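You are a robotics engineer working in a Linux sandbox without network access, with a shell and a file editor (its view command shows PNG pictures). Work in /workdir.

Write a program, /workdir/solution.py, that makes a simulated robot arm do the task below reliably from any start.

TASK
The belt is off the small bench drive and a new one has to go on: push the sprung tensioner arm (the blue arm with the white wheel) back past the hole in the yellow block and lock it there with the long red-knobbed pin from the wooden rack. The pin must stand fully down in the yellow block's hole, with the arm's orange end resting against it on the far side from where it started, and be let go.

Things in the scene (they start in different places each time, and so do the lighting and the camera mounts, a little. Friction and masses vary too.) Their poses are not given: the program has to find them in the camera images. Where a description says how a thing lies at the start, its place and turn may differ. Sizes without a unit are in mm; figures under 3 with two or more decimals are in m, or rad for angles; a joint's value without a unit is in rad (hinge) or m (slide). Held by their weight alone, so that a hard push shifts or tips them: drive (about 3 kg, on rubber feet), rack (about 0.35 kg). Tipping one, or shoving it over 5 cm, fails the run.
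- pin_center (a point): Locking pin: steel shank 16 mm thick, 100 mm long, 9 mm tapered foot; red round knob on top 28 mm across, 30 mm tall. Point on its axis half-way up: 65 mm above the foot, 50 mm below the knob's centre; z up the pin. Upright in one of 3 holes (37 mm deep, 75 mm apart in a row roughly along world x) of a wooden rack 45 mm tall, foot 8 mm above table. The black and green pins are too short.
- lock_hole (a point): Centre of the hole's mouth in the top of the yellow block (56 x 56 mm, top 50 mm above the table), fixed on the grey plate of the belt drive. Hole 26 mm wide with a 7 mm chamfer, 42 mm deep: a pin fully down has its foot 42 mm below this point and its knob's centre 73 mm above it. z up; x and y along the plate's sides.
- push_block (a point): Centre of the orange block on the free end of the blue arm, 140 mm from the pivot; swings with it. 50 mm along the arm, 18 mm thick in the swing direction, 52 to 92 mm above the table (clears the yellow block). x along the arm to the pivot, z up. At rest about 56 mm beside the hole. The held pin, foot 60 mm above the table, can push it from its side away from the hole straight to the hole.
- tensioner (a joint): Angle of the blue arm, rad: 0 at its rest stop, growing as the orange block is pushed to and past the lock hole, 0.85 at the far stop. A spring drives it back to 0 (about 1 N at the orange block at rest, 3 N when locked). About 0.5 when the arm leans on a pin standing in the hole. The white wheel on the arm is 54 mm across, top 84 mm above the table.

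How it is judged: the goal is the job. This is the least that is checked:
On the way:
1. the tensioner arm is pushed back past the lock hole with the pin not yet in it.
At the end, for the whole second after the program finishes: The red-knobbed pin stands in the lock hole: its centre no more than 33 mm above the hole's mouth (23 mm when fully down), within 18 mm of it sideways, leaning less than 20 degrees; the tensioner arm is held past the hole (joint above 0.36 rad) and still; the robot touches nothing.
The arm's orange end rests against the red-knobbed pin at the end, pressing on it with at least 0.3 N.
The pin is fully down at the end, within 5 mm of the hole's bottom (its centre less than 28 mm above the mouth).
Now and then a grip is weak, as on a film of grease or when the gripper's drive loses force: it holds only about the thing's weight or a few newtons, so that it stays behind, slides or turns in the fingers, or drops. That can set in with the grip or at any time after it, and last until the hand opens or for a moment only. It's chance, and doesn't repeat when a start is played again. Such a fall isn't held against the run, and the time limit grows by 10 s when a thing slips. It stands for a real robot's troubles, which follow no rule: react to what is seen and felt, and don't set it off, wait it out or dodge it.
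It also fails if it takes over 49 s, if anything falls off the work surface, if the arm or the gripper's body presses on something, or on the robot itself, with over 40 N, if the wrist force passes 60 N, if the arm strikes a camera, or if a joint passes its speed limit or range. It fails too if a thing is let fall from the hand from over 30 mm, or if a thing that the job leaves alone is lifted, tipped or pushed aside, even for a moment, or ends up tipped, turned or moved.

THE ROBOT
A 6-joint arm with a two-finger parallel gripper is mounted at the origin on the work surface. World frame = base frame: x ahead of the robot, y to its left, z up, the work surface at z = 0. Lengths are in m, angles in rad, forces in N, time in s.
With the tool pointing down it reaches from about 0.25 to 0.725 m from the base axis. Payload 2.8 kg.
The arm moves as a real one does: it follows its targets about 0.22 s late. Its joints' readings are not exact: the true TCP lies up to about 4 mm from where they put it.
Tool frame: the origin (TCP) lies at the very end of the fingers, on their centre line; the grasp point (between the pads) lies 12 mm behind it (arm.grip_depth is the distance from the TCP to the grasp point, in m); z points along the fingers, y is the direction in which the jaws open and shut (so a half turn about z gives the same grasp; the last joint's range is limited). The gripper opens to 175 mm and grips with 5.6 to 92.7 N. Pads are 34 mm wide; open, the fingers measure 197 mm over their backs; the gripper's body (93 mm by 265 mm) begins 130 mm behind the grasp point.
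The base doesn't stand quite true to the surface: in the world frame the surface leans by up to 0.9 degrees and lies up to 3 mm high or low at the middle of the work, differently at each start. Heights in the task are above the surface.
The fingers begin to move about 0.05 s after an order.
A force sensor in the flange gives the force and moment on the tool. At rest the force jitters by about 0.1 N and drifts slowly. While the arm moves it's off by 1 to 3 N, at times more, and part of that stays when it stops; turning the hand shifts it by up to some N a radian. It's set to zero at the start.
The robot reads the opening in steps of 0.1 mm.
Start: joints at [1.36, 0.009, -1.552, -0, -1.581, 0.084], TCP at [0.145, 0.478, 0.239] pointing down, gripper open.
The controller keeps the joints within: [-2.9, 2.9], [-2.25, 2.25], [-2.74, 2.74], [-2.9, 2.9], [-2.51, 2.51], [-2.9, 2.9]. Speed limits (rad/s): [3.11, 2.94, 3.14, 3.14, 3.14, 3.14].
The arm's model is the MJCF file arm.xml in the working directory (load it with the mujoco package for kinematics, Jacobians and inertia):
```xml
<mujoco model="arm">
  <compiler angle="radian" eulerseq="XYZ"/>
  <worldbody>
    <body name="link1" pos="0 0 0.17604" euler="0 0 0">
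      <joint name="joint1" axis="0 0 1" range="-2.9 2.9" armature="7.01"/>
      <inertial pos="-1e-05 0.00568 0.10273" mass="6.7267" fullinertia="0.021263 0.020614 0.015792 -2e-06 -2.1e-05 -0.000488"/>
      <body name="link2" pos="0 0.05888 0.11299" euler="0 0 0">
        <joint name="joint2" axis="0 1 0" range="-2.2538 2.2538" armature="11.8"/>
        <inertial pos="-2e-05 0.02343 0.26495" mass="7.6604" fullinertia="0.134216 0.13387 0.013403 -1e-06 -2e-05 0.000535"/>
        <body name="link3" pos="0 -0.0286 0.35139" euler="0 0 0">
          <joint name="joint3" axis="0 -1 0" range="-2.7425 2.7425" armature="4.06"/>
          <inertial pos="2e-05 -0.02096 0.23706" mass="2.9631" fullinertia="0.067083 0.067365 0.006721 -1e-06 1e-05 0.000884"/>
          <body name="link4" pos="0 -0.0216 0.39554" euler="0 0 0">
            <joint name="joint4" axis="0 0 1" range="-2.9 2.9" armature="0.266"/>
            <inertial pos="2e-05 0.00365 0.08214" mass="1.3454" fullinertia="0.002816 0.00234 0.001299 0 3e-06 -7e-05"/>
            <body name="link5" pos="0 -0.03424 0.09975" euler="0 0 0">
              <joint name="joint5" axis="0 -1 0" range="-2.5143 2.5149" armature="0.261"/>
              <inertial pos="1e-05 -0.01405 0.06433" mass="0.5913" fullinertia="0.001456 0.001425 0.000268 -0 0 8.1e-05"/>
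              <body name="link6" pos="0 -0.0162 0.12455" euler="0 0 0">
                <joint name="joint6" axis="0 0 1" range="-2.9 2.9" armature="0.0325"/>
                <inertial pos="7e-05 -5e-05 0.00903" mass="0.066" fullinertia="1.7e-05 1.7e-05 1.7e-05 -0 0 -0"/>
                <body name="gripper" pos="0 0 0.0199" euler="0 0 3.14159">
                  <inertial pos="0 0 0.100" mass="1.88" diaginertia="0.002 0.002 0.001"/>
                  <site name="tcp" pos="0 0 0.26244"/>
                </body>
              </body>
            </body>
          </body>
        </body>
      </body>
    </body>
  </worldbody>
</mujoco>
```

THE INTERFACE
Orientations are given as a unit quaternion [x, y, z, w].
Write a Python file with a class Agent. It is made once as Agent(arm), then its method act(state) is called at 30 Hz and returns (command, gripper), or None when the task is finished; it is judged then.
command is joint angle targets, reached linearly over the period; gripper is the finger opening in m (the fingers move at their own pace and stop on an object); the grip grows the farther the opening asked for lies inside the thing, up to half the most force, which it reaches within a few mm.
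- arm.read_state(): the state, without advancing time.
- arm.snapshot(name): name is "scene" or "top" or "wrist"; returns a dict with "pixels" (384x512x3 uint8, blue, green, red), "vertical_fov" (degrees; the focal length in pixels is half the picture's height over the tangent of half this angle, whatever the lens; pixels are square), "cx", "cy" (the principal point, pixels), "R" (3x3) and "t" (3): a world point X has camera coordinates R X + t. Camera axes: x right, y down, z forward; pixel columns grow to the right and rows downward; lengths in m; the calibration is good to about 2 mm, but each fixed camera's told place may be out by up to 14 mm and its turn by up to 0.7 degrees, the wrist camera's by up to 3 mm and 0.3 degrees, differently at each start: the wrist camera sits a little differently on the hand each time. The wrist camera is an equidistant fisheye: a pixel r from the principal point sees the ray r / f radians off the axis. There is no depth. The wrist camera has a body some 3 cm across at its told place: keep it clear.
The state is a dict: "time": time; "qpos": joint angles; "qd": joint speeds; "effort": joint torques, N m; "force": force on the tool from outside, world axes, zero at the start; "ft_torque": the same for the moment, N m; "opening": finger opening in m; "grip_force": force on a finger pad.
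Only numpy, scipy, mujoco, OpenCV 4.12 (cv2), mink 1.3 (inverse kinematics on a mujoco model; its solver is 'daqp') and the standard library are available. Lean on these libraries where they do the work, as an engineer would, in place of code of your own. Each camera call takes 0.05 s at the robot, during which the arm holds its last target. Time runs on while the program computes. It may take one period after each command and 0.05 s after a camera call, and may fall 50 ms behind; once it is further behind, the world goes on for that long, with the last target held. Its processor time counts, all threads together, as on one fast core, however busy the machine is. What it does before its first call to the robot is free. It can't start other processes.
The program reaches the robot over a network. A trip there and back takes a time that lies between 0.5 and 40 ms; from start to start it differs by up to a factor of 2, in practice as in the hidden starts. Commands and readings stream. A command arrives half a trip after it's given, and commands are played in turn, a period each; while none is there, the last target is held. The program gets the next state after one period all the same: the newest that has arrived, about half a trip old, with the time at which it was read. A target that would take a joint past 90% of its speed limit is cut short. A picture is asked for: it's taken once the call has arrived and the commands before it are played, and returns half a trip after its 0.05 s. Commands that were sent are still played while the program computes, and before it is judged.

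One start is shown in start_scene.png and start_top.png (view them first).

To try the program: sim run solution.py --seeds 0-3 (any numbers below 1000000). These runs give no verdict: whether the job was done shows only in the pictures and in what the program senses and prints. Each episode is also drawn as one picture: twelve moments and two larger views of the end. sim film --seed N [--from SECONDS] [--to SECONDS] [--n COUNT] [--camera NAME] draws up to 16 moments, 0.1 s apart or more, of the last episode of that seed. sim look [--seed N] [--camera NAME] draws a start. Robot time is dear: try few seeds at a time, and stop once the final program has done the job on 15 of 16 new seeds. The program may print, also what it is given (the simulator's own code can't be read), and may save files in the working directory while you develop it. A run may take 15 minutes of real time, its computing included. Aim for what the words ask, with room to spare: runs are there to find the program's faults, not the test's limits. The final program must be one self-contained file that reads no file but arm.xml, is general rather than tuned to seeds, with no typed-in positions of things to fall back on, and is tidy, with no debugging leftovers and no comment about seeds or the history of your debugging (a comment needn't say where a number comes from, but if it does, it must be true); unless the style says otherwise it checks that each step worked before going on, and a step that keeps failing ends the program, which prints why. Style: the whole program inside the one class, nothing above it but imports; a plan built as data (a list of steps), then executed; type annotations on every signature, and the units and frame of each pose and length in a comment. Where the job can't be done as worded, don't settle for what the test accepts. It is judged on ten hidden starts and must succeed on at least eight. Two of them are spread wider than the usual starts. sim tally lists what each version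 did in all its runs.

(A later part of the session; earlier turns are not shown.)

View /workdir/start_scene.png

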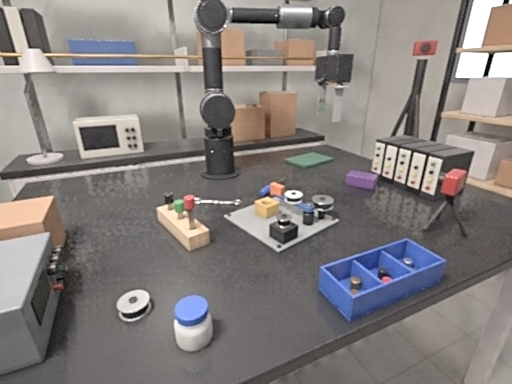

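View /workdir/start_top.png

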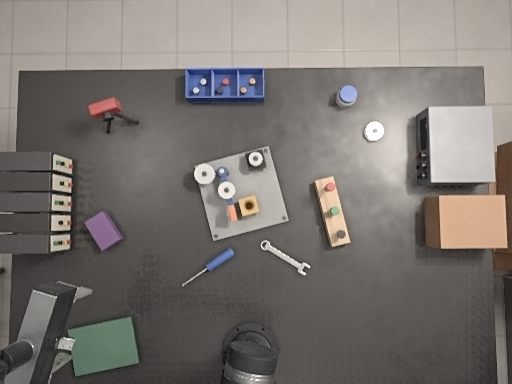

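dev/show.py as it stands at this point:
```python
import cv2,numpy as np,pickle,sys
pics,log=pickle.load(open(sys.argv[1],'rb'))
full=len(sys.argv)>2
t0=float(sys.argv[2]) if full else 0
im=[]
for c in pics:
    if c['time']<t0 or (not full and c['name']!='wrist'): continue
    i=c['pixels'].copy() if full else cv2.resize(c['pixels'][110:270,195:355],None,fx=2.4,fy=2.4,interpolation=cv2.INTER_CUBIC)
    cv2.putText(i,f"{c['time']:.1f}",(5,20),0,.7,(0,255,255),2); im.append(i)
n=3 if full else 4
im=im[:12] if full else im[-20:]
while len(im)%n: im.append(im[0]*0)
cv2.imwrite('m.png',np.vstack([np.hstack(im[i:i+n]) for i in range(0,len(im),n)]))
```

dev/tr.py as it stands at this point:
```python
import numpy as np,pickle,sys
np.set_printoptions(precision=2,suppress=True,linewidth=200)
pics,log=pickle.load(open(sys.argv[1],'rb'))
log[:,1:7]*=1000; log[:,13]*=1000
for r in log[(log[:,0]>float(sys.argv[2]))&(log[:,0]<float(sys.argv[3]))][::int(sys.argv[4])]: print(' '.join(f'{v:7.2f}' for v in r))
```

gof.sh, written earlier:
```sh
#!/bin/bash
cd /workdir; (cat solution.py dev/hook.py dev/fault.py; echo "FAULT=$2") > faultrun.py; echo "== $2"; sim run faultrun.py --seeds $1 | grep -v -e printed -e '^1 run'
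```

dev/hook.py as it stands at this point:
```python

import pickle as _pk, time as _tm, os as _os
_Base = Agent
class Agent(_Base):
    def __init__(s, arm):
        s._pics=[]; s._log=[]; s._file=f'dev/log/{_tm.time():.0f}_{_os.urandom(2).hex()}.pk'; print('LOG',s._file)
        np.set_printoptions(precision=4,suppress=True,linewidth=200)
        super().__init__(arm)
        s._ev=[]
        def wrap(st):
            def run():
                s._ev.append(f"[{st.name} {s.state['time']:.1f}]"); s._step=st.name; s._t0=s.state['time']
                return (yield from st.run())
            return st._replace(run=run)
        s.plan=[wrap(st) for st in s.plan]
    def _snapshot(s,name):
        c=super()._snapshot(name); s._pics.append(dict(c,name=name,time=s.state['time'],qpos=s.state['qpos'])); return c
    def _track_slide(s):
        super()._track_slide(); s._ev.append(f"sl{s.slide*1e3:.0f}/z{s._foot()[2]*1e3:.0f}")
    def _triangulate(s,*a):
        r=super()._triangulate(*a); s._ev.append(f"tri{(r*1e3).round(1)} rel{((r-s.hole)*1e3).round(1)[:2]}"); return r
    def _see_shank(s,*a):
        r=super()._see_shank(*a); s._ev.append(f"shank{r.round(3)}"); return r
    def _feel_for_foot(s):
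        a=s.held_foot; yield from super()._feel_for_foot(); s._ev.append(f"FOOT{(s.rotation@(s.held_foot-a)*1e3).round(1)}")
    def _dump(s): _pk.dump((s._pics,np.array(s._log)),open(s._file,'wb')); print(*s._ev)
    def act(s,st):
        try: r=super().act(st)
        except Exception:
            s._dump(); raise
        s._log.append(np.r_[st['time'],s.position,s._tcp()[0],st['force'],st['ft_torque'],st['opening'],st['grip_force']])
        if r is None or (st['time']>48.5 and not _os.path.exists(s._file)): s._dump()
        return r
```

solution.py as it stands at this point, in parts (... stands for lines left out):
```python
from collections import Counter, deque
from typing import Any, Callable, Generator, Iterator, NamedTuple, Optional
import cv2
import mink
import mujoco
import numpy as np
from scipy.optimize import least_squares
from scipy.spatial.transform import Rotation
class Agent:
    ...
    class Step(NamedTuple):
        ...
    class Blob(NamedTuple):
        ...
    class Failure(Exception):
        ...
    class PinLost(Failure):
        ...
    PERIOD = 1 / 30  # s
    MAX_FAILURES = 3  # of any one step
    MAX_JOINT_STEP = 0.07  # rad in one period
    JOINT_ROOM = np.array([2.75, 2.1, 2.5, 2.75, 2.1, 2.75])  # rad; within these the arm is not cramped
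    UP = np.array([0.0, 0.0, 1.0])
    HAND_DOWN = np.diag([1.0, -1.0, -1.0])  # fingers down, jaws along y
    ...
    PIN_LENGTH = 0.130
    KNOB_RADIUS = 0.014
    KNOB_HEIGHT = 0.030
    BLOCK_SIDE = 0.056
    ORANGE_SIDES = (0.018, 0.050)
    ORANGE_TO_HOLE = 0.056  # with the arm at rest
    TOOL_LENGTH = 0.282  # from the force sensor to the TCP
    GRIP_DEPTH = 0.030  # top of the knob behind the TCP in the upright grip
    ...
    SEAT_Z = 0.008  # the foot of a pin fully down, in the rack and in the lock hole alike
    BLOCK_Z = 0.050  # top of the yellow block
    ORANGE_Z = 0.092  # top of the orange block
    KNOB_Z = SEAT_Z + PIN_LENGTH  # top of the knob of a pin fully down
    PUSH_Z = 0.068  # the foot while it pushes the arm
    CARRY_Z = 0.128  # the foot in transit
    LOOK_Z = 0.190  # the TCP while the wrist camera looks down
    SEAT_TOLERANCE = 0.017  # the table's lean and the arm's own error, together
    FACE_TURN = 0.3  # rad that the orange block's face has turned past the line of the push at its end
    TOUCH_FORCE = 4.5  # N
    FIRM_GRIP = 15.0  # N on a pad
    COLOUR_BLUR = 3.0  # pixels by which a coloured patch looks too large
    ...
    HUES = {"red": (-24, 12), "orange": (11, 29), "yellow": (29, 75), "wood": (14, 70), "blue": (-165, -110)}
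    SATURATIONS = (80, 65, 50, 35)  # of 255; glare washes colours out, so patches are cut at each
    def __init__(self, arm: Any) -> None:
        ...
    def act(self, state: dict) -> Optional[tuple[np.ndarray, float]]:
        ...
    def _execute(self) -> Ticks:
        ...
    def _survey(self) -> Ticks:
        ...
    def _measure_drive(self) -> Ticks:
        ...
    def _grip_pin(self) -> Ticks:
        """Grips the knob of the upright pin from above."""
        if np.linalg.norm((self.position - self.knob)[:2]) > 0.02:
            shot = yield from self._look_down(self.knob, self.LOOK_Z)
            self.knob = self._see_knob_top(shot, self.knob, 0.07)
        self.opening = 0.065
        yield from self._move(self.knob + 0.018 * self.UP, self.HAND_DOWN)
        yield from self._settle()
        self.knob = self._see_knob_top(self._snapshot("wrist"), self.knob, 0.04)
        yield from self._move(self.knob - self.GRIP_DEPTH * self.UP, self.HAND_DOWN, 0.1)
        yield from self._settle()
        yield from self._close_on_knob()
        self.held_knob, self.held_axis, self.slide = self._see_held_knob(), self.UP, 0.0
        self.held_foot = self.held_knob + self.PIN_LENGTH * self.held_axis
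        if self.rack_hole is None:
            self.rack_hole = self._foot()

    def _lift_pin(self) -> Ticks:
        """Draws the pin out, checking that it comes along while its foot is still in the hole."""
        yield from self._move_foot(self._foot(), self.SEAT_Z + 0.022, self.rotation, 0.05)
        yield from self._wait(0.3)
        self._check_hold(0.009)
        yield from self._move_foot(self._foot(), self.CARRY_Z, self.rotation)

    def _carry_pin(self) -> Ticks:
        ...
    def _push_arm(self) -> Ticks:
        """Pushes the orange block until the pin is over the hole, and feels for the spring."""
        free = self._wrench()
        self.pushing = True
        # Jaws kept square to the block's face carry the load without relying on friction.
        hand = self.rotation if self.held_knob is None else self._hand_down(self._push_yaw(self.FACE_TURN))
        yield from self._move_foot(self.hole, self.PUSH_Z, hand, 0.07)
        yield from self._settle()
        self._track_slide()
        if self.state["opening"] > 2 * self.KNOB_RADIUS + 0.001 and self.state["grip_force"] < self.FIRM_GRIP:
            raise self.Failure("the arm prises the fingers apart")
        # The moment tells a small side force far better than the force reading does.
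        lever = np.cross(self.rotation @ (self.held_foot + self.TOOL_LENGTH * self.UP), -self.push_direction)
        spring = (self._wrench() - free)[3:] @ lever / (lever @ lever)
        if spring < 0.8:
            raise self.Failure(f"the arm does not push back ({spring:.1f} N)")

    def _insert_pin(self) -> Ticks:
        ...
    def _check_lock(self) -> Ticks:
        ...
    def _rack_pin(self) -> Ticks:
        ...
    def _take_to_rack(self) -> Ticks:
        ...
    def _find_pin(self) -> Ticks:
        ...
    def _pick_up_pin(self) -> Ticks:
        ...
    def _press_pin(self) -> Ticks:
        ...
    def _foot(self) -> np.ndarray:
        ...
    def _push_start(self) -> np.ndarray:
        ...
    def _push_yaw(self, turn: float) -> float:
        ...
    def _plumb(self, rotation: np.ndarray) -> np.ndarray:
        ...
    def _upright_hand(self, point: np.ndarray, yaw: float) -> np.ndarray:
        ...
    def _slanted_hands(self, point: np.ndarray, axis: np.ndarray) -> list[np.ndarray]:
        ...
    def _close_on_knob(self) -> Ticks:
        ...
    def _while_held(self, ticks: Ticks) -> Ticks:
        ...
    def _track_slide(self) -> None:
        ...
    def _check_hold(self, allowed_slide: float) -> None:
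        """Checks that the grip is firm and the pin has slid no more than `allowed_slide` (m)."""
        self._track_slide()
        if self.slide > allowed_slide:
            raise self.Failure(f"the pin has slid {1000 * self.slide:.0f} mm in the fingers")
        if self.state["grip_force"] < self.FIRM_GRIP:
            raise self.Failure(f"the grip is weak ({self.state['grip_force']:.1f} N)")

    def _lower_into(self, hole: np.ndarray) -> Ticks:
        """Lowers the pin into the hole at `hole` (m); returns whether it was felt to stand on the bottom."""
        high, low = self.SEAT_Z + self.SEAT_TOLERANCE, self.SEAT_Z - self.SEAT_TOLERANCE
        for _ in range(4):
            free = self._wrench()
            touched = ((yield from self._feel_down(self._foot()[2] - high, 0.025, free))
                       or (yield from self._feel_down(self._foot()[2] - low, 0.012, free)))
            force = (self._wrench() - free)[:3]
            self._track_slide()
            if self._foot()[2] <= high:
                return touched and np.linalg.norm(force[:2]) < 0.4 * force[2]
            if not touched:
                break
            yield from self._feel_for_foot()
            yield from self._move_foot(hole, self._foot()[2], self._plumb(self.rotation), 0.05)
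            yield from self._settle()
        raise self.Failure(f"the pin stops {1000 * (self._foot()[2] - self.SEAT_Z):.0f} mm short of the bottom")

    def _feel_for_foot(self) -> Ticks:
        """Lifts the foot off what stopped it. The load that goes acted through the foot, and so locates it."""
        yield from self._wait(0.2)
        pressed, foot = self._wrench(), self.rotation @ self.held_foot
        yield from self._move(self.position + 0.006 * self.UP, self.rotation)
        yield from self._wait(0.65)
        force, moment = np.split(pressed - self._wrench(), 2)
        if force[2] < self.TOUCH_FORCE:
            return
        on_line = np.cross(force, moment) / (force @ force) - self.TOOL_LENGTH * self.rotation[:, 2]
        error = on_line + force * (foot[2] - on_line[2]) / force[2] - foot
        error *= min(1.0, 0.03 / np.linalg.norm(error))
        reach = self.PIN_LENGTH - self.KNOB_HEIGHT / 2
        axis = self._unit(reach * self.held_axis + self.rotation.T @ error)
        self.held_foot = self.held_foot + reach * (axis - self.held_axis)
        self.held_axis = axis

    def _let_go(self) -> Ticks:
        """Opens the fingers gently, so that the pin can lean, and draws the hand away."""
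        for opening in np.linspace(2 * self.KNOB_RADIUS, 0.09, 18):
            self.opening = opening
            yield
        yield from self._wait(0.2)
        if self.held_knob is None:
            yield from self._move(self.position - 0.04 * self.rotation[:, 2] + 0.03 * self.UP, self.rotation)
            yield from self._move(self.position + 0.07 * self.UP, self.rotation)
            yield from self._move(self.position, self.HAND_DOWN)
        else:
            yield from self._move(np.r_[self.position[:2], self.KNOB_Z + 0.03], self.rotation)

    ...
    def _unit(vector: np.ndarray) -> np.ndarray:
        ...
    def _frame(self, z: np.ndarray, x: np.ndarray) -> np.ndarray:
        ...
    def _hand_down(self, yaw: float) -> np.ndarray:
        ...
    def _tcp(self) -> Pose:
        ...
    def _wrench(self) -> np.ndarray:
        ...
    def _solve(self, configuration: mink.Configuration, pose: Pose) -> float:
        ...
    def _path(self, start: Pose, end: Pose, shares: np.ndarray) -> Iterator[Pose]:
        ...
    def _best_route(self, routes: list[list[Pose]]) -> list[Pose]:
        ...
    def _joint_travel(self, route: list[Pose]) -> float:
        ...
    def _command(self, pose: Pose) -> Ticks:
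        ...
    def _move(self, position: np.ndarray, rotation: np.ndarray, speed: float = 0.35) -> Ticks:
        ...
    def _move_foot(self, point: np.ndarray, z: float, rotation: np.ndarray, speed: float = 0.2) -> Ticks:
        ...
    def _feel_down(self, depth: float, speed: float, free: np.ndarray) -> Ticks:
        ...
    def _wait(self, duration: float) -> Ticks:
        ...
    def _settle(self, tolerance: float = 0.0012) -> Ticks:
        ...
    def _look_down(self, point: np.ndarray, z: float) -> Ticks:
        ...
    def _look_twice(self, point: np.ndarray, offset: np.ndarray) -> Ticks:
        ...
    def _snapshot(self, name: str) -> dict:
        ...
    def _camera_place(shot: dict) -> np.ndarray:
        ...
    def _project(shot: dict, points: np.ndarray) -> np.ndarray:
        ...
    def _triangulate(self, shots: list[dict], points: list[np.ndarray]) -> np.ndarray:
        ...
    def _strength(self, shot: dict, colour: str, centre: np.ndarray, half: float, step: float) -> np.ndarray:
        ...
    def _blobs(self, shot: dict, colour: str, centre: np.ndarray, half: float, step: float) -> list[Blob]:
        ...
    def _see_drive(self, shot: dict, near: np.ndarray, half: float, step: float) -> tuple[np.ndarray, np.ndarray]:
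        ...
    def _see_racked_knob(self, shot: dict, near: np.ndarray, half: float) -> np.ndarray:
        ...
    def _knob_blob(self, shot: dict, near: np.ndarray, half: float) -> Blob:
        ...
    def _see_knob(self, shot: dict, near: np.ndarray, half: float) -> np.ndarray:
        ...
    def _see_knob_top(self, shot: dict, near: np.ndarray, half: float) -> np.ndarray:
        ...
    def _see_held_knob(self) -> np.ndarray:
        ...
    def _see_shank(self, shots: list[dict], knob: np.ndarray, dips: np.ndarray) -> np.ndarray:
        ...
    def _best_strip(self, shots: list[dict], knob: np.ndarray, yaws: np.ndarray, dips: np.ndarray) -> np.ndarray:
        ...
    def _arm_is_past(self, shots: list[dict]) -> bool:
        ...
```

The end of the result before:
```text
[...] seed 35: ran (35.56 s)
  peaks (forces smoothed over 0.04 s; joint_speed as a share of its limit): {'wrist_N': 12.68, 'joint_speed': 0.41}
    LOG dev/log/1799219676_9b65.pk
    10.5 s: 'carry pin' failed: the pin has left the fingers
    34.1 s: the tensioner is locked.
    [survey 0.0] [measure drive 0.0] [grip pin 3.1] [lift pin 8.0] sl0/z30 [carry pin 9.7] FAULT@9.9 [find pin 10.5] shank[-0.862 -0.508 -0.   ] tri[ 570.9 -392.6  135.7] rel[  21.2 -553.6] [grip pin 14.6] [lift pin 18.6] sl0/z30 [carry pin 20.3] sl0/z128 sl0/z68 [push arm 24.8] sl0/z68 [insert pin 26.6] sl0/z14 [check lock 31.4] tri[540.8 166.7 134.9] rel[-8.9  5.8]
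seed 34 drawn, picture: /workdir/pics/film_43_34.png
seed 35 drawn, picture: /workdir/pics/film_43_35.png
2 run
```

```bash
cd /workdir; python3 dev/show.py dev/log/1799219676_29cb.pk; python3 dev/tr.py dev/log/1799219676_29cb.pk 26.3 39 5; echo;  python3 dev/tr.py dev/log/1799219595_a7f5.pk 33.5 46 6
```

View /workdir/m.png

```text
  26.33  461.13  185.44  168.00  459.83  187.75  166.32   -0.99    3.19   -1.88    0.81    0.37   -0.02   27.80   45.25
  26.50  461.13  185.44  168.00  460.59  186.34  167.34   -1.16    3.03   -2.22    0.77    0.47   -0.01   27.80   45.26
  26.76  461.13  185.44  163.83  460.98  185.60  167.84   -1.37    3.38   -2.16    0.75    0.47    0.00   27.80   45.26
  26.93  461.13  185.44  159.67  461.29  185.56  166.41   -1.46    3.23   -1.29    0.74    0.48   -0.02   27.80   45.27
  27.09  461.13  185.44  155.50  461.36  185.54  163.41   -0.93    3.18   -0.80    0.74    0.51   -0.00   27.80   45.26
  27.26  461.13  185.44  151.33  461.48  185.59  159.81   -0.66    3.30   -0.96    0.73    0.48   -0.02   27.80   45.25
  27.43  461.13  185.44  147.17  461.29  185.49  154.82   -0.89    2.95   -1.22    0.72    0.46   -0.01   27.80   45.24
  27.59  461.13  185.44  143.00  461.26  185.43  150.29   -0.83    2.32    0.25    0.26    0.14   -0.00   27.80   45.02
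  27.76  461.13  185.44  147.21  461.82  185.33  146.45    1.40   -1.22    3.24   -1.01   -0.77   -0.03   27.66   44.61
  27.93  461.13  185.44  147.21  461.97  185.02  144.41    3.32   -2.42    3.77   -1.53   -1.28   -0.02   27.66   44.49
  28.09  461.13  185.44  147.21  461.98  185.02  144.42    3.51   -2.87    3.40   -1.55   -1.28   -0.03   27.66   44.49
  28.35  461.13  185.44  147.21  461.80  184.93  144.51    3.70   -2.85    0.61   -1.53   -1.36   -0.01   27.66   44.46
  28.52  461.13  185.44  152.34  461.76  184.91  144.53    3.57   -2.90    0.84   -1.53   -1.38   -0.01   27.66   44.45
  28.68  461.13  185.44  153.21  461.19  184.68  145.93    3.00   -1.03   -0.56   -0.82   -0.94   -0.03   27.66   44.63
  28.85  461.13  185.44  153.21  460.75  184.69  149.51   -0.13    1.67   -1.52    0.32    0.06   -0.01   27.80   45.05
  29.02  461.13  185.44  153.21  460.71  185.07  151.67   -1.78    2.79   -2.11    0.66    0.43   -0.01   27.80   45.23
  29.18  461.13  185.44  153.21  460.88  185.19  152.60   -1.65    3.23   -1.87    0.67    0.50    0.01   27.80   45.23
  29.35  461.13  185.44  153.21  461.01  185.25  152.95   -1.37    3.04   -2.50    0.65    0.50   -0.00   27.80   45.24
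  29.52  461.13  185.44  153.21  461.07  185.30  153.08   -1.60    2.96   -2.45    0.65    0.52   -0.00   27.80   45.24
  29.68  461.13  185.44  153.21  461.10  185.30  153.14   -1.47    3.10   -2.40    0.65    0.53   -0.00   27.80   45.24
  29.85  461.13  185.44  149.04  461.11  185.31  153.15   -1.77    2.59   -2.27    0.62    0.52   -0.00   27.80   45.24
  30.02  461.13  185.44  144.88  461.02  185.56  153.11   -2.08    3.13   -1.16    0.60    0.57   -0.00   27.80   45.25
  30.18  461.13  185.44  140.71  461.68  185.96  150.12    0.27    1.68    0.82    0.09    0.11   -0.02   27.80   45.01
  30.35  461.13  185.44  147.64  462.24  185.32  145.69    1.31   -1.24    2.95   -0.89   -0.70   -0.02   27.66   44.68
  30.52  461.13  185.44  147.64  462.20  184.90  143.97    2.76   -2.93    2.22   -1.30   -1.13   -0.03   27.66   44.54
  30.77  461.13  185.44  147.64  461.30  184.62  146.18    2.09   -0.66   -1.25   -0.56   -0.69   -0.02   27.66   44.71
  30.94  461.13  185.44  147.78  461.18  184.91  146.76    2.32   -0.60   -1.45   -0.72   -0.78   -0.01   27.66   44.67
  31.11  461.13  185.44  153.50  461.11  185.06  147.03    2.33   -1.06   -1.73   -0.83   -0.84   -0.01   27.66   44.64
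  31.27  461.13  185.44  153.64  460.65  185.35  149.29    0.76   -0.17   -1.35   -0.32   -0.46   -0.01   27.66   44.81
  31.44  461.13  185.44  153.64  460.28  186.18  152.20   -1.36    2.87   -2.58    0.72    0.43   -0.01   27.80   45.23
  31.61  461.13  185.44  153.64  460.33  186.28  153.02   -1.41    2.56   -2.35    0.66    0.45   -0.02   27.80   45.23
  31.77  461.13  185.44  153.64  460.44  186.33  153.31   -1.10    2.38   -1.91    0.65    0.48   -0.02   27.80   45.23
  31.94  461.13  185.44  153.64  460.52  186.34  153.43   -1.29    2.63   -2.58    0.72    0.52   -0.02   27.80   45.25
  32.11  461.13  185.44  153.64  460.81  185.90  153.55   -1.10    2.70   -2.46    0.70    0.53   -0.01   27.80   45.25
  32.27  461.13  185.44  152.81  460.92  185.71  153.60   -1.37    2.69   -2.58    0.70    0.51   -0.01   27.80   45.25
  32.44  461.13  185.44  148.64  460.98  185.62  153.62   -1.46    2.99   -2.45    0.70    0.52    0.00   27.80   45.25
  32.61  461.13  185.44  144.47  461.33  185.69  153.31   -1.19    2.58   -0.79    0.66    0.58   -0.01   27.80   45.26
  32.77  461.13  185.44  140.31  461.85  185.68  149.74   -0.47    1.80    0.02    0.34    0.25   -0.01   27.80   45.11
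  32.94  461.13  185.44  146.04  462.32  185.04  145.05    2.11   -1.10    3.47   -0.77   -0.64   -0.01   27.66   44.70
  33.11  461.13  185.44  146.04  462.33  184.62  142.42    2.32   -1.25   -1.81   -0.88   -0.80   -0.02   27.52   44.86
  33.27  461.13  185.44  145.64  461.47  184.22  143.15    2.54   -1.14   -0.48   -0.75   -1.00   -0.04   27.52   44.88
  33.44  461.13  185.44  143.64  461.33  184.85  144.63    2.60   -2.01   -0.84   -0.97   -0.98    0.00   27.52   44.84
  33.61  461.13  185.44  141.64  461.26  185.01  144.64    2.78   -2.66   -0.68   -1.25   -1.17   -0.01   27.52   44.78
  33.77  461.13  185.44  144.55  461.38  185.20  144.55    2.80   -3.09    2.66   -1.43   -1.18   -0.02   27.52   44.78
  33.94  461.13  185.44  144.55  461.80  185.36  143.53    3.72   -4.22    4.66   -1.91   -1.51   -0.01   27.52   44.70
  34.11  461.13  185.44  144.55  461.80  185.36  143.53    4.07   -4.40    4.68   -1.92   -1.51   -0.01   27.52   44.70
  34.38  461.13  185.44  144.55  461.79  185.37  143.52    3.80   -4.60    4.51   -1.92   -1.51   -0.01   27.52   44.70
  34.54  461.13  185.44  148.34  461.80  185.36  143.53    4.17   -4.50    4.75   -1.93   -1.51   -0.01   27.52   44.70
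  34.71  461.13  185.44  150.55  461.23  185.23  144.03    3.39   -3.04   -0.51   -1.43   -1.39   -0.02   27.52   44.89
  34.88  461.13  185.44  150.55  460.61  185.62  146.89    1.75   -1.24   -1.17   -0.75   -0.84   -0.01   27.52   45.03
  35.04  461.13  185.44  150.55  460.40  185.94  149.10    0.21    0.85   -1.65   -0.13   -0.26   -0.00   27.52   45.20
  35.21  461.13  185.44  150.55  460.44  185.98  149.87   -0.27    1.25   -1.83    0.17    0.02    0.02   27.52   45.30
  35.38  461.28  185.04  150.94  460.53  186.05  150.18   -0.66    1.94   -1.75    0.26    0.15    0.01   27.66   45.34
  35.54  462.14  182.66  153.22  461.02  184.95  150.69   -0.99    1.81   -4.00    0.84    0.50   -0.02   27.66   45.55
  35.71  462.14  182.66  153.22  461.93  183.13  153.84   -0.70    3.52   -1.58    1.17    0.66   -0.03   27.66   45.62
  35.88  462.14  182.66  153.22  461.69  185.42  154.70   -1.79    2.50   -1.08    1.26    0.81   -0.05   27.66   45.64
  36.04  462.14  182.66  153.22  462.99  183.62  154.96   -1.20    2.57   -1.09    1.26    0.73   -0.06   27.66   45.64
  36.21  462.14  182.66  153.22  462.91  182.60  154.18   -0.94    1.99   -0.44    1.22    0.65   -0.04   27.66   45.62
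  36.38  462.14  182.66  149.05  462.48  182.47  153.56   -0.53    1.96   -0.70    1.22    0.66   -0.04   27.66   45.62
  36.54  462.14  182.66  144.89  460.96  181.69  151.42   -2.58    1.23   -0.62    1.16    0.73   -0.06   27.66   45.61
  36.71  462.14  182.66  150.98  462.48  182.44  150.54   -2.61    5.46   19.58    1.23    0.86   -0.10   27.66   45.92
  36.88  462.14  182.66  150.98  462.45  182.49  150.54   -2.85    5.04   19.64    1.13    0.89   -0.10   27.66   45.89
  37.14  462.14  182.66  150.98  462.49  182.53  150.59   -2.48    4.98   17.67    1.15    0.93   -0.09   27.66   45.88
  37.31  462.14  182.66  153.19  462.50  182.52  150.60   -2.54    4.92   17.50    1.17    0.94   -0.11   27.66   45.88
  37.48  462.14  182.66  156.98  462.10  182.23  150.79   -2.32    4.37    9.97    1.37    0.95   -0.10   27.66   45.84
  37.64  462.14  182.66  156.98  461.05  181.41  152.22   -0.84    1.30   -2.25    1.26    0.78   -0.08   27.66   45.63
  37.81  462.14  182.66  156.98  461.63  181.76  154.49   -1.26    1.64   -0.94    1.14    0.83   -0.10   27.66   45.62
  37.98  462.14  182.66  156.98  462.01  182.02  155.93   -2.19    1.13   -2.04    1.15    0.87   -0.09   27.66   45.62
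  38.14  462.16  182.70  156.99  462.03  182.45  156.59   -2.04    1.60   -2.10    1.15    0.93   -0.10   27.66   45.63
  38.31  462.77  184.37  157.59  461.84  183.03  157.09   -1.46    1.49   -2.51    1.14    0.83   -0.08   27.66   45.61
  38.48  462.78  184.41  157.61  461.42  185.35  157.30   -1.26    1.17   -2.94    0.96    1.05   -0.08   27.66   45.62
  38.64  462.78  184.41  157.61  462.37  184.20  159.88   -1.71    1.38   -1.34    0.76    1.11   -0.03   27.66   45.62
  38.81  462.78  184.41  157.85  462.81  184.65  158.29   -1.17    2.24   -1.26    0.86    0.96    0.01   27.66   45.61
  38.98  462.78  184.41  167.86  462.68  184.73  157.50   -1.39    2.37   -1.70    0.90    0.96    0.03   27.66   45.62

  33.53  511.73   25.51  180.20  511.81   27.29  180.37   -1.05    4.18   -3.59    1.62    1.91    0.53   27.38   46.35
  33.73  511.73   25.51  176.03  511.79   26.17  180.08   -2.25    4.43   -3.03    1.59    1.90    0.52   27.38   46.35
  33.93  511.73   25.51  171.03  512.01   26.03  178.88   -2.52    3.97   -2.24    1.49    1.95    0.41   27.38   46.35
  34.13  511.73   25.51  166.03  511.86   25.75  173.51   -2.17    4.36   -2.55    1.55    1.97    0.45   27.38   46.35
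  34.33  511.73   25.51  161.03  511.76   25.55  168.18   -2.75    4.62   -2.08    1.54    1.96    0.43   27.38   46.35
  34.53  511.73   25.51  156.03  511.78   25.59  163.16   -2.89    4.32   -2.17    1.49    1.85    0.46   27.38   46.35
  34.73  511.73   25.51  151.03  511.72   25.51  158.06   -2.50    4.56   -2.23    1.57    2.01    0.46   27.38   46.35
  34.93  511.73   25.51  146.03  511.72   25.41  153.20   -4.07    4.42   -1.44    1.49    2.23    0.28   27.38   46.35
  35.13  511.73   25.51  141.03  511.65   25.43  147.99   -5.23    4.44   -2.05    1.52    2.36    0.22   27.38   46.35
  35.33  511.73   25.51  136.80  511.70   25.46  143.08   -4.75    4.47   -1.63    1.48    2.41    0.19   27.38   46.35
  35.53  511.73   25.51  134.40  511.69   25.46  138.42   -4.61    3.94   -1.53    1.52    2.42    0.22   27.38   46.35
  35.73  511.73   25.51  132.00  511.72   25.47  135.55   -5.32    4.97   -1.19    1.45    2.47    0.14   27.38   46.35
  35.93  511.73   25.51  129.60  511.72   25.48  133.07   -5.76    3.64   -1.71    1.44    2.45    0.11   27.38   46.35
  36.13  511.73   25.51  127.20  511.73   25.49  130.64   -5.72    4.61   -1.72    1.43    2.48    0.11   27.38   46.35
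  36.33  511.73   25.51  124.80  511.73   25.50  128.22   -5.74    4.23   -1.69    1.40    2.50    0.11   27.38   46.35
  36.53  511.73   25.51  122.40  511.73   25.50  125.81   -5.33    3.74   -1.21    1.38    2.49    0.08   27.38   46.35
  36.73  511.73   25.51  120.00  511.73   25.50  123.41   -6.08    4.03   -1.19    1.36    2.51    0.07   27.38   46.35
  36.93  511.73   25.51  117.60  511.73   25.50  121.00   -6.12    4.54   -1.44    1.38    2.52    0.06   27.38   46.35
  37.13  511.73   25.51  120.79  512.36   25.64  120.69   -9.85    3.61   12.61   -0.39    0.25   -0.57   27.38   46.35
  37.33  511.73   25.51  120.79  512.38   25.72  120.73   -8.87    4.05    7.36    0.33    1.24   -0.41   27.38   46.35
  37.53  511.73   25.51  120.79  512.13   25.47  120.48   -1.76    0.81   -0.99    0.85    1.59   -0.04   33.08    0.17
  37.73  511.73   25.51  120.79  511.87   25.16  120.66   -1.68    1.54   -1.08    0.85    1.58   -0.03   54.21    0.00
  37.93  511.73   25.51  120.79  511.83   25.10  120.90   -1.65    1.41   -1.21    0.86    1.60   -0.03   76.17    0.00
  38.13  511.67   25.54  120.88  511.78   25.04  120.91   -1.28    1.86   -1.17    0.88    1.61   -0.03   89.66    0.00
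  38.33  500.94   31.31  136.64  511.61   24.91  120.86   -1.41    0.66   -0.93    0.86    1.60   -0.04   89.93    0.00
  38.53  482.64   41.16  163.54  504.93   27.56  129.18   -1.24    0.86   -3.06    0.91    1.65   -0.08   89.93    0.00
  38.73  479.81   42.69  168.50  490.89   38.10  154.04   -2.50    2.00   -1.93    0.84    1.53   -0.01   89.93    0.00
  38.93  479.81   42.69  195.46  481.87   42.17  165.17   -2.13    1.88   -2.06    0.88    1.62   -0.02   89.93    0.00
  39.13  479.81   42.69  232.34  479.63   41.05  182.25   -1.26    1.61   -3.96    0.91    1.69   -0.04   89.93    0.00
  39.33  479.81   42.69  237.69  480.18   42.14  216.84   -1.70    1.42   -0.11    0.83    1.49   -0.02   89.93    0.00
  39.53  479.81   42.69  237.69  479.84   42.22  233.10   -0.94    1.72   -2.20    0.87    1.56   -0.04   89.93    0.00
  39.73  479.81   42.69  237.69  479.16   44.02  236.17   -1.97    1.30   -2.25    0.91    1.61   -0.03   89.93    0.00
  39.93  479.81   42.69  237.69  477.84   41.39  236.38   -2.04    1.23   -2.72    0.95    1.50   -0.04   89.93    0.00
  40.13  479.81   42.69  237.69  477.82   40.02  237.34   -0.24    1.13   -0.37    0.84    1.15   -0.01   90.07    0.00
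  40.33  479.81   42.69  237.69  478.25   42.19  236.97    0.20    1.00    0.00    0.77    0.95   -0.00   90.07    0.00
  40.53  479.81   42.69  237.69  477.94   42.50  237.24    1.18    1.25    0.35    0.61    0.70   -0.00   90.07    0.00
  40.73  479.81   42.69  237.69  477.43   43.26  237.35    0.62    1.82   -0.57    0.48    0.55   -0.01   90.07    0.00
  40.93  479.81   42.69  237.69  478.19   42.93  237.72    2.36   -0.16    0.39    0.17    0.16    0.02   90.07    0.00
  41.13  481.57   41.73  232.85  479.75   42.43  237.03    3.18   -0.71   -0.15    0.01   -0.02    0.02   89.66    0.00
  41.33  493.01   35.58  201.48  480.40   42.91  235.20    2.14    0.11    0.46    0.03   -0.06    0.02   66.03    0.00
  41.53  499.71   31.98  183.10  489.27   38.99  215.55    1.37   -0.08    0.53    0.02   -0.03    0.03   65.05    0.00
  41.73  499.74   31.96  183.00  496.17   33.51  190.03    2.39   -1.24   -1.42   -0.02   -0.05    0.01   65.05    0.00
  41.93  499.74   31.96  183.00  499.20   32.28  184.67    2.33    0.23    0.08   -0.00   -0.03    0.01   65.05    0.00
  42.23  498.50   36.21  179.03  499.80   32.09  183.46    2.38   -0.02    0.27    0.01   -0.00    0.02   64.63    0.00
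  42.42  496.62   42.69  173.00  499.41   32.74  180.73    2.17   -0.90    0.84   -0.09   -0.03    0.02   23.21    0.00
  42.62  496.62   42.69  173.00  496.70   39.63  173.49    2.01    0.30   -0.41    0.03   -0.01    0.02    0.42    0.00
  42.83  496.62   42.69  171.80  496.51   42.10  172.36    2.88   -0.44   -0.22    0.00   -0.02    0.02    0.42    0.00
  43.02  496.62   42.69  168.20  496.75   42.52  172.30    2.64   -0.72   -0.03   -0.00   -0.02    0.02    0.42    0.00
  43.23  496.62   42.69  164.60  496.69   42.64  169.81    2.20   -0.85    0.08    0.01   -0.01    0.02    0.42    0.00
  43.42  496.62   42.69  161.00  496.83   42.70  166.99    1.96   -0.21    0.07    0.01   -0.01    0.03    0.42    0.00
  43.62  496.62   42.69  157.40  496.92   42.74  163.65    2.42   -0.29   -0.31   -0.01   -0.03    0.01    0.42    0.00
  43.83  496.62   42.69  153.80  496.69   42.70  159.21    2.18   -0.25   -0.11   -0.01   -0.04    0.01    0.42    0.00
  44.02  496.62   42.69  150.20  496.64   42.69  155.38    2.05   -0.57   -0.19   -0.01   -0.02    0.03    0.42    0.00
  44.23  496.62   42.69  146.60  496.63   42.70  151.73    2.77   -0.42    0.16    0.01   -0.02    0.03    0.42    0.00
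  44.42  496.62   42.69  143.00  496.63   42.69  148.12    2.30   -0.12   -0.04   -0.00   -0.02    0.02    0.42    0.00
  44.62  496.62   42.69  139.40  496.62   42.69  144.51    1.99   -0.20    0.25   -0.01   -0.02    0.00    0.42    0.00
  44.83  496.62   42.69  135.80  496.62   42.69  140.90    1.79   -0.11    0.22   -0.00   -0.03    0.01    0.42    0.00
  45.02  496.62   42.69  140.04  498.11   42.89  139.81    2.33   -1.13   20.35   -0.30    0.08    0.02    0.42    9.91
  45.23  496.62   42.69  140.04  498.10   42.89  139.80    1.78   -1.10   20.14   -0.33    0.10    0.02    0.42    9.97
  45.42  496.62   42.69  155.90  498.09   42.89  139.80    1.42   -0.71   19.99   -0.34    0.13    0.02    0.42    9.88
  45.62  496.62   42.69  187.11  495.18   42.45  145.17    0.91   -0.98   -2.09   -0.01    0.03    0.03    0.42    0.00
  45.83  495.38   40.85  190.00  497.39   42.81  174.33    2.32    1.01    0.30    0.01   -0.03    0.02    0.42    0.00
```

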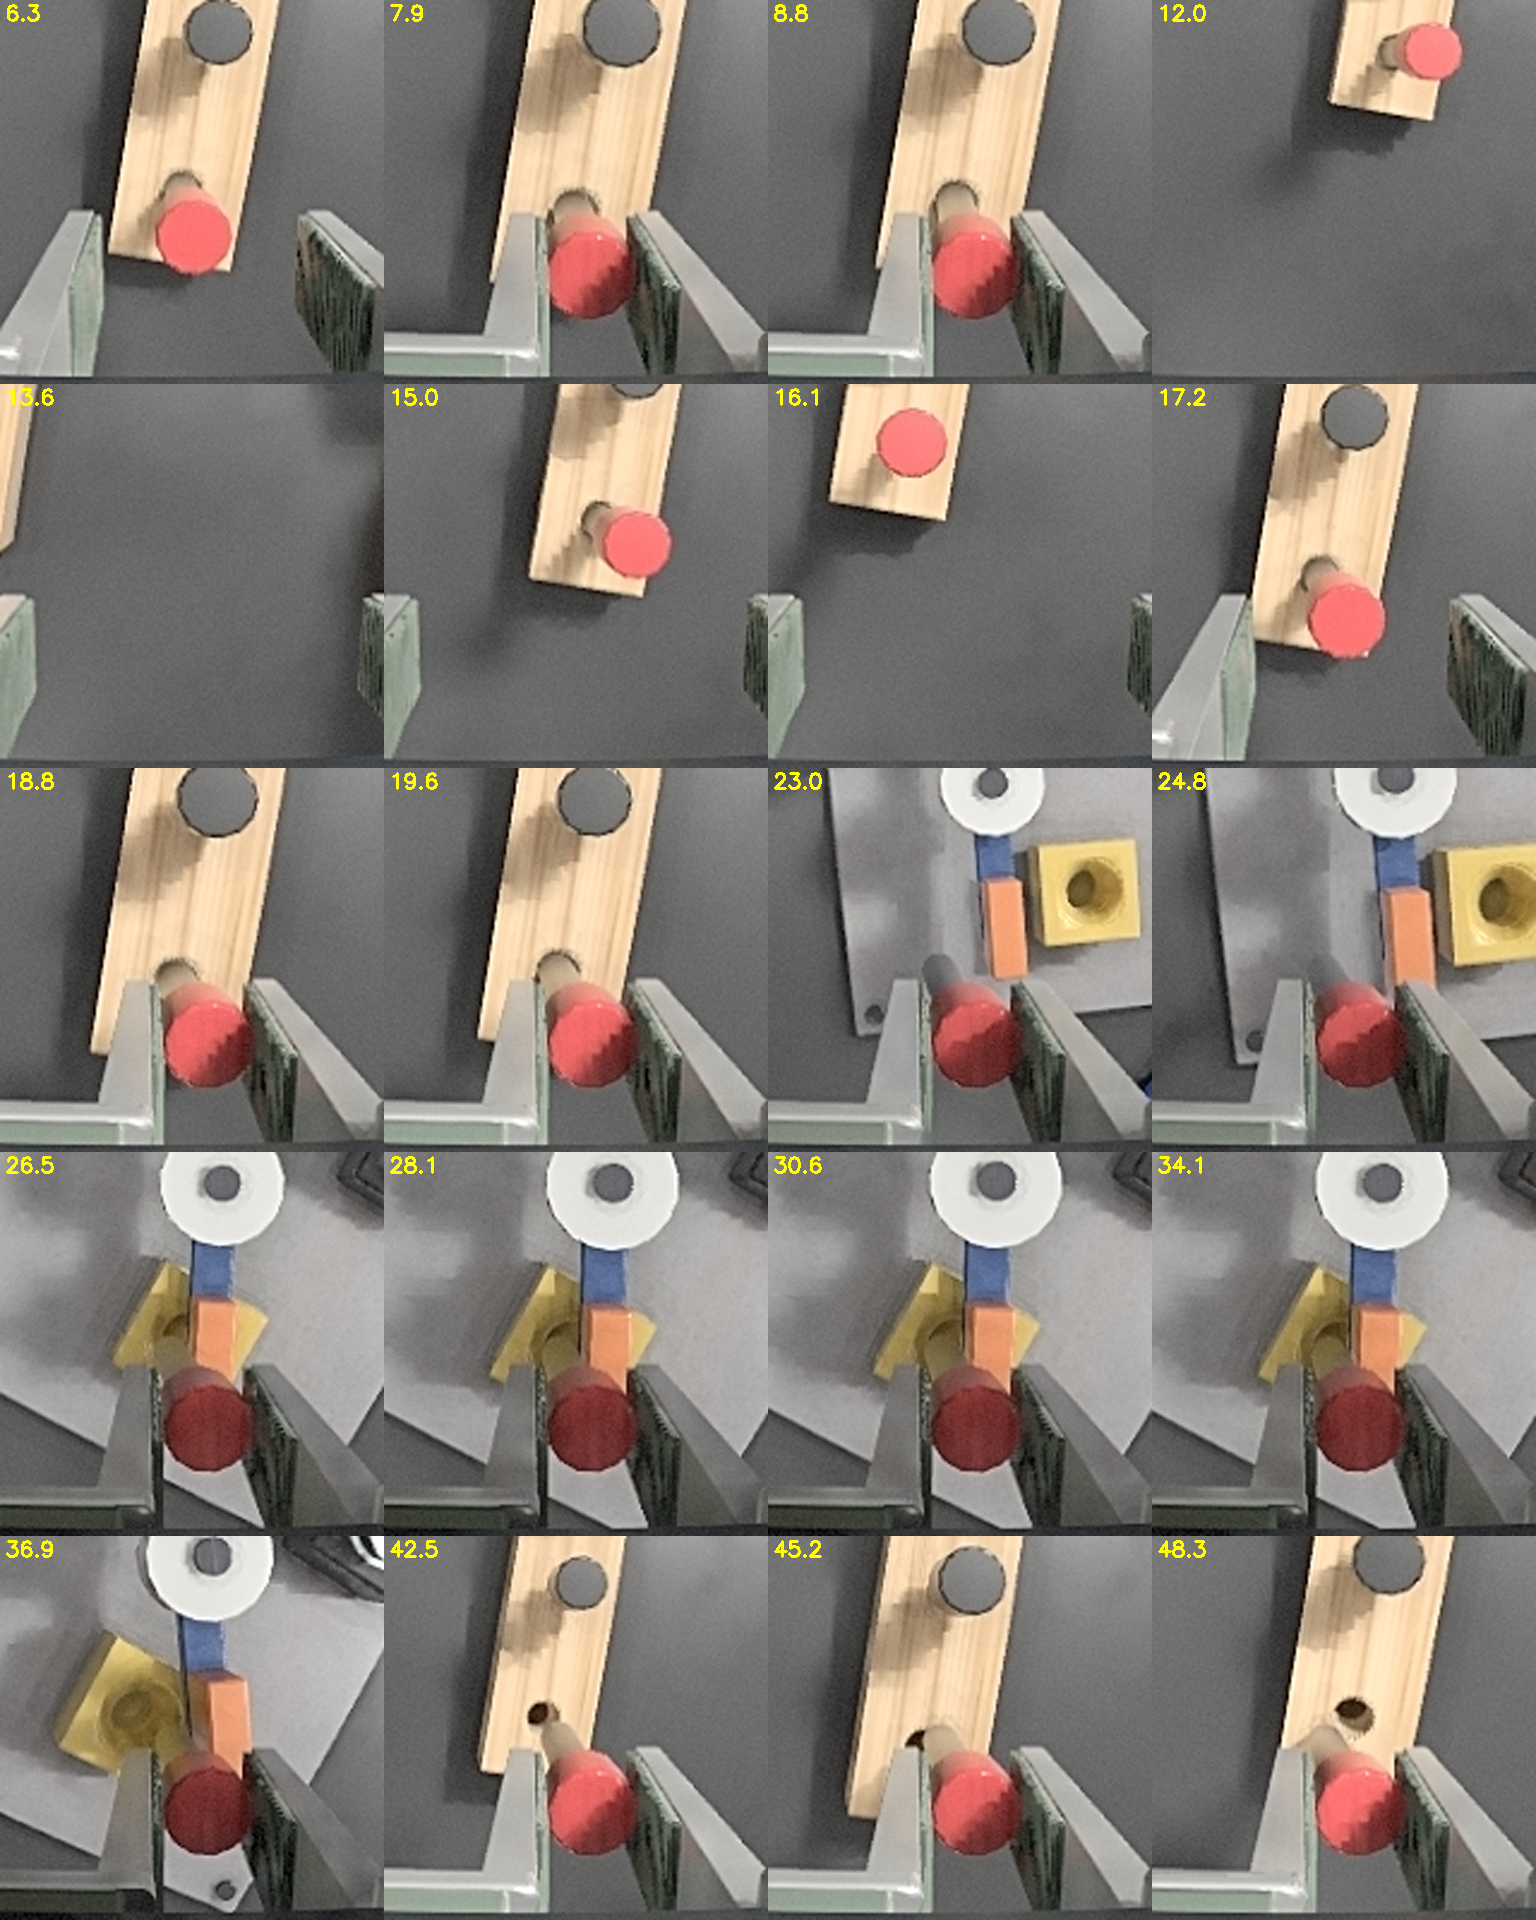

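```bash
cd /workdir; python3 - <<'E'
exec(open('dev/ed.py').read())
between('    def _lower_into(','    def _feel_for_foot(','''    def _lower_into(self, hole: np.ndarray) -> Ticks:
        """Lowers the pin into the hole at `hole` (m); returns whether it was felt to stand on the bottom."""
        high, low = self.SEAT_Z + self.SEAT_TOLERANCE, self.SEAT_Z - self.SEAT_TOLERANCE
        free = self._wrench()
        for _ in range(6):
            touched = ((yield from self._feel_down(self._foot()[2] - high, 0.025, free))
                       or (yield from self._feel_down(self._foot()[2] - low, 0.012, free)))
            force = (self._wrench() - free)[:3]
            self._track_slide()
            deep = self._foot()[2] <= high + 1e-4
            if touched and np.linalg.norm(force[:2]) > (1.0 if deep else 0.4) * force[2]:
                # The rim or the wall pushes the foot aside, toward the hole's centre: give way.
                self._correct_foot(-0.005 * self._unit(force * (1, 1, 0)))
                yield from self._move_foot(hole, self._foot()[2] + 0.001, self.rotation)
            elif deep:
                return touched
            elif touched:
                yield from self._feel_for_foot()
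                yield from self._move_foot(hole, self._foot()[2], self._plumb(self.rotation), 0.05)
            else:
                break
            yield from self._wait(0.3)
        shortfall = self._foot()[2] - self.SEAT_Z
        yield from self._move_foot(hole, self.PUSH_Z, self.rotation, 0.05)
        raise self.Failure(f"the pin stops {1000 * shortfall:.0f} mm short of the bottom")

''')
between('''        error *= min(1.0, 0.03''','    def _let_go(','''        self._correct_foot(error * min(1.0, 0.03 / np.linalg.norm(error)))

    def _correct_foot(self, error: np.ndarray) -> None:
        """Notes that the pin is turned about its knob so that its foot lies `error` (m) from where it was thought."""
        reach = self.PIN_LENGTH - self.KNOB_HEIGHT / 2
        axis = self._unit(reach * self.held_axis + self.rotation.T @ error)
        self.held_foot = self.held_foot + reach * (axis - self.held_axis)
        self.held_axis = axis

''')
rep('''        if self.rack_hole is None:
            self.rack_hole = self._foot()
''','''        if self.rack_hole is None:
            self.rack_hole = self._foot()
        # A pin that was set down or fell into a hole may lean, and keeps that lean in the fingers.
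        for hole in (self.rack_hole, self.hole):
            lean = (hole - self._foot()) * (1, 1, 0)
            if np.linalg.norm(lean) < 0.035:
                self._correct_foot(lean)
''')
rep('''            yield from self._move(self.position, self.HAND_DOWN)
''','')
rep('''else self._hand_down(self._push_yaw(self.FACE_TURN))''','''else self._upright_hand(self.hole, self._push_yaw(self.FACE_TURN))''')
rep('''        hand = self.rotation if self.held_knob is None else self._upright_hand(self.hole, self._push_yaw(self.FACE_TURN))
''','''        square = self._plumb(self._hand_down(self._push_yaw(self.FACE_TURN)))
        hand = self.rotation if self.held_knob is None else square
''')
rep('''        yield from self._move_foot(self._foot(), self.SEAT_Z + 0.022, self.rotation, 0.05)
''','''        yield from self._move(self.position + 0.022 * self.UP, self.rotation, 0.05)
''')
save()
import numpy as np,pickle
for f in ['1799219595_a7f5','1799219595_6564']:
    L=pickle.load(open(f'dev/log/{f}.pk','rb'))[1]; d=np.linalg.norm(L[:,7:10],axis=1); i=d.argmax(); print(L[i-3:i+3,[0,3,6,7,8,9,13]].round(3))
E
sed -i 's/^    def _dump(/    def _correct_foot(s,e):\n        s._ev.append(f"corr{(e*1e3).round(0)}"); super()._correct_foot(e)\n    def _dump(/' dev/hook.py
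./gof.sh 34,36 '("carry pin",0.2,0.35,0.032)';  ./gof.sh 37,38 '("carry pin",0.6,0.35,0.032)'; ./gof.sh 39 '("push arm",0.9,None,0.0282)'
```

```text
[[ 2.6300e+01  1.1000e-02  1.4000e-02 -1.7840e+00 -8.8060e+00  2.5846e+01
   4.8000e-02]
 [ 2.6333e+01  1.1000e-02  1.4000e-02 -2.0150e+00 -8.4170e+00  2.6035e+01
   4.8000e-02]
 [ 2.6367e+01  1.1000e-02  1.4000e-02 -5.1490e+00 -8.8590e+00  2.7590e+01
   4.8000e-02]
 [ 2.6400e+01  1.1000e-02  1.4000e-02 -1.1870e+01 -8.0030e+00  3.0071e+01
   4.4000e-02]
 [ 2.6433e+01  1.1000e-02  1.4000e-02 -1.0557e+01 -6.2160e+00  3.0604e+01
   3.8000e-02]
 [ 2.6467e+01  1.1000e-02  1.4000e-02 -8.3930e+00 -4.6880e+00  2.7954e+01
   3.1000e-02]]
[[ 2.5492e+01  1.8000e-02  1.8000e-02  6.6710e+00 -2.4180e+00  4.9180e+00
   4.8000e-02]
 [ 2.5525e+01  1.8000e-02  1.7000e-02  3.2810e+00 -4.1850e+00  1.3630e+01
   4.8000e-02]
 [ 2.5558e+01  1.8000e-02  1.7000e-02  1.6330e+00 -5.3740e+00  2.0410e+01
   4.8000e-02]
 [ 2.5592e+01  1.8000e-02  1.7000e-02  5.0200e-01 -6.5100e+00  2.4702e+01
   4.8000e-02]
 [ 2.5625e+01  1.8000e-02  1.7000e-02  4.4800e-01 -5.8130e+00  2.4219e+01
   4.8000e-02]
 [ 2.5658e+01  1.8000e-02  1.7000e-02  5.4400e-01 -5.4630e+00  2.4368e+01
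   4.8000e-02]]
== ("carry pin",0.2,0.35,0.032)
seed 34: ran (35.66 s)
  peaks (forces smoothed over 0.04 s; joint_speed as a share of its limit): {'wrist_N': 13.82, 'joint_speed': 0.46}
    LOG dev/log/1799219804_d848.pk
    10.3 s: 'carry pin' failed: the pin has left the fingers
    34.2 s: the tensioner is locked.
    [survey 0.0] [measure drive 0.0] [grip pin 3.0] corr[0. 0. 0.] [lift pin 7.9] sl0/z30 [carry pin 9.5] FAULT@9.8 [find pin 10.4] shank[ 0.988 -0.156 -0.   ] tri[ 456.2 -325.6  136.7] rel[  -5.6 -511.8] [grip pin 15.0] corr[-0.  8.  0.] [lift pin 18.8] sl0/z30 [carry pin 20.4] sl0/z128 sl0/z68 [push arm 24.8] sl0/z68 [insert pin 26.5] sl0/z10 [check lock 31.7] tri[458.7 191.2 135.9] rel[-3.1  4.9]
seed 36: ran (35.07 s)
  peaks (forces smoothed over 0.04 s; joint_speed as a share of its limit): {'wrist_N': 11.24, 'joint_speed': 0.47}
    LOG dev/log/1799219804_3325.pk
    10.3 s: 'carry pin' failed: the pin has left the fingers
    33.7 s: the tensioner is locked.
    [survey 0.0] [measure drive 0.0] [grip pin 3.2] corr[0. 0. 0.] [lift pin 7.9] sl0/z30 [carry pin 9.5] FAULT@9.7 [find pin 10.3] shank[-0.986 -0.165 -0.   ] tri[ 621.1 -333.5  138.2] rel[  49.4 -378. ] [grip pin 14.5] corr[-1. -9.  0.] [lift pin 18.4] sl0/z30 [carry pin 20.1] sl0/z128 sl0/z68 [push arm 23.9] sl0/z68 [insert pin 25.8] sl0/z8 [check lock 31.1] tri[569.   51.5 134.5] rel[-2.8  7.1]
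seed 34 drawn, picture: /workdir/pics/film_45_34.png
seed 36 drawn, picture: /workdir/pics/film_45_36.png
2 run
== ("carry pin",0.6,0.35,0.032)
seed 37: stopped at 49.00 s: out of time (49.0 s, 0.15 s of it while the program computed)
  peaks (forces smoothed over 0.04 s; joint_speed as a share of its limit): {'wrist_N': 53.98, 'joint_speed': 0.51}
    LOG dev/log/1799219869_85b1.pk
    10.4 s: 'carry pin' failed: the pin has left the fingers
    38.8 s: 'check lock' failed: the red knob is not to be seen
    [survey 0.0] [measure drive 0.0] [grip pin 2.9] corr[0. 0. 0.] [lift pin 7.6] sl0/z30 [carry pin 9.2] FAULT@9.9 [find pin 10.4] shank[-0.044 -0.999 -0.   ] tri[ 405.9 -113.5   16.9] rel[ -77.6 -281.7] shank[-0.026 -0.99  -0.139] [pick up pin 14.7] [carry pin 23.9] sl0/z128 sl0/z68 [push arm 27.5] sl0/z68 [insert pin 29.0] sl0/z8 [check lock 34.8] [find pin 38.9] shank[ 0.566 -0.824 -0.   ] tri[477.4 193.8 127.5] rel[-6.1 25.5] [press pin 42.8] [check lock 47.5]
seed 38: stopped at 49.00 s: out of time (49.0 s, 0.12 s of it while the program computed)
  peaks (forces smoothed over 0.04 s; joint_speed as a share of its limit): {'wrist_N': 29.62, 'joint_speed': 0.52}
    LOG dev/log/1799219869_3284.pk
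    10.5 s: 'carry pin' failed: the pin has left the fingers
    45.5 s: 'insert pin' failed: the pin stops 49 mm short of the bottom
    [survey 0.0] [measure drive 0.0] [grip pin 3.2] corr[0. 0. 0.] [lift pin 7.7] sl0/z30 [carry pin 9.3] FAULT@10.0 [find pin 10.6] shank[ 0.105 -0.995 -0.   ] tri[ 498.4 -184.2   21.6] rel[  54.7 -178.3] shank[ 0.113 -0.993 -0.017] [pick up pin 14.9] [carry pin 24.2] sl0/z128 sl0/z68 [push arm 28.0] sl0/z68 [insert pin 29.5] sl0/z52 corr[-1. -1. -0.] FOOT[-1.2 -1.1  0. ] sl0/z52 corr[ -3. -11.   0.] FOOT[ -3.3 -11.2   0.6] sl0/z51 FOOT[0. 0. 0.] sl0/z51 FOOT[0. 0. 0.] sl0/z51 FOOT[0. 0. 0.] sl0/z51 FOOT[0. 0. 0.] [rack pin 45.5]
seed 37 drawn, picture: /workdir/pics/film_47_37.png
seed 38 drawn, picture: /workdir/pics/film_47_38.png
2 run
== ("push arm",0.9,None,0.0282)
seed 39: ran (25.07 s)
  peaks (forces smoothed over 0.04 s; joint_speed as a share of its limit): {'wrist_N': 16.99, 'joint_speed': 0.35}
    LOG dev/log/1799219985_8c15.pk
    23.7 s: the tensioner is locked.
    [survey 0.0] [measure drive 0.0] [grip pin 2.9] corr[0. 0. 0.] [lift pin 7.7] sl0/z30 [carry pin 9.3] sl0/z128 sl0/z68 [push arm 13.2] FAULT@14.1 sl0/z68 [insert pin 14.9] sl-14/z13 [check lock 21.1] tri[447.6 250.7 140.2] rel[-13.5  23.2]
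seed 39 drawn, picture: /workdir/pics/film_48_39.png
```

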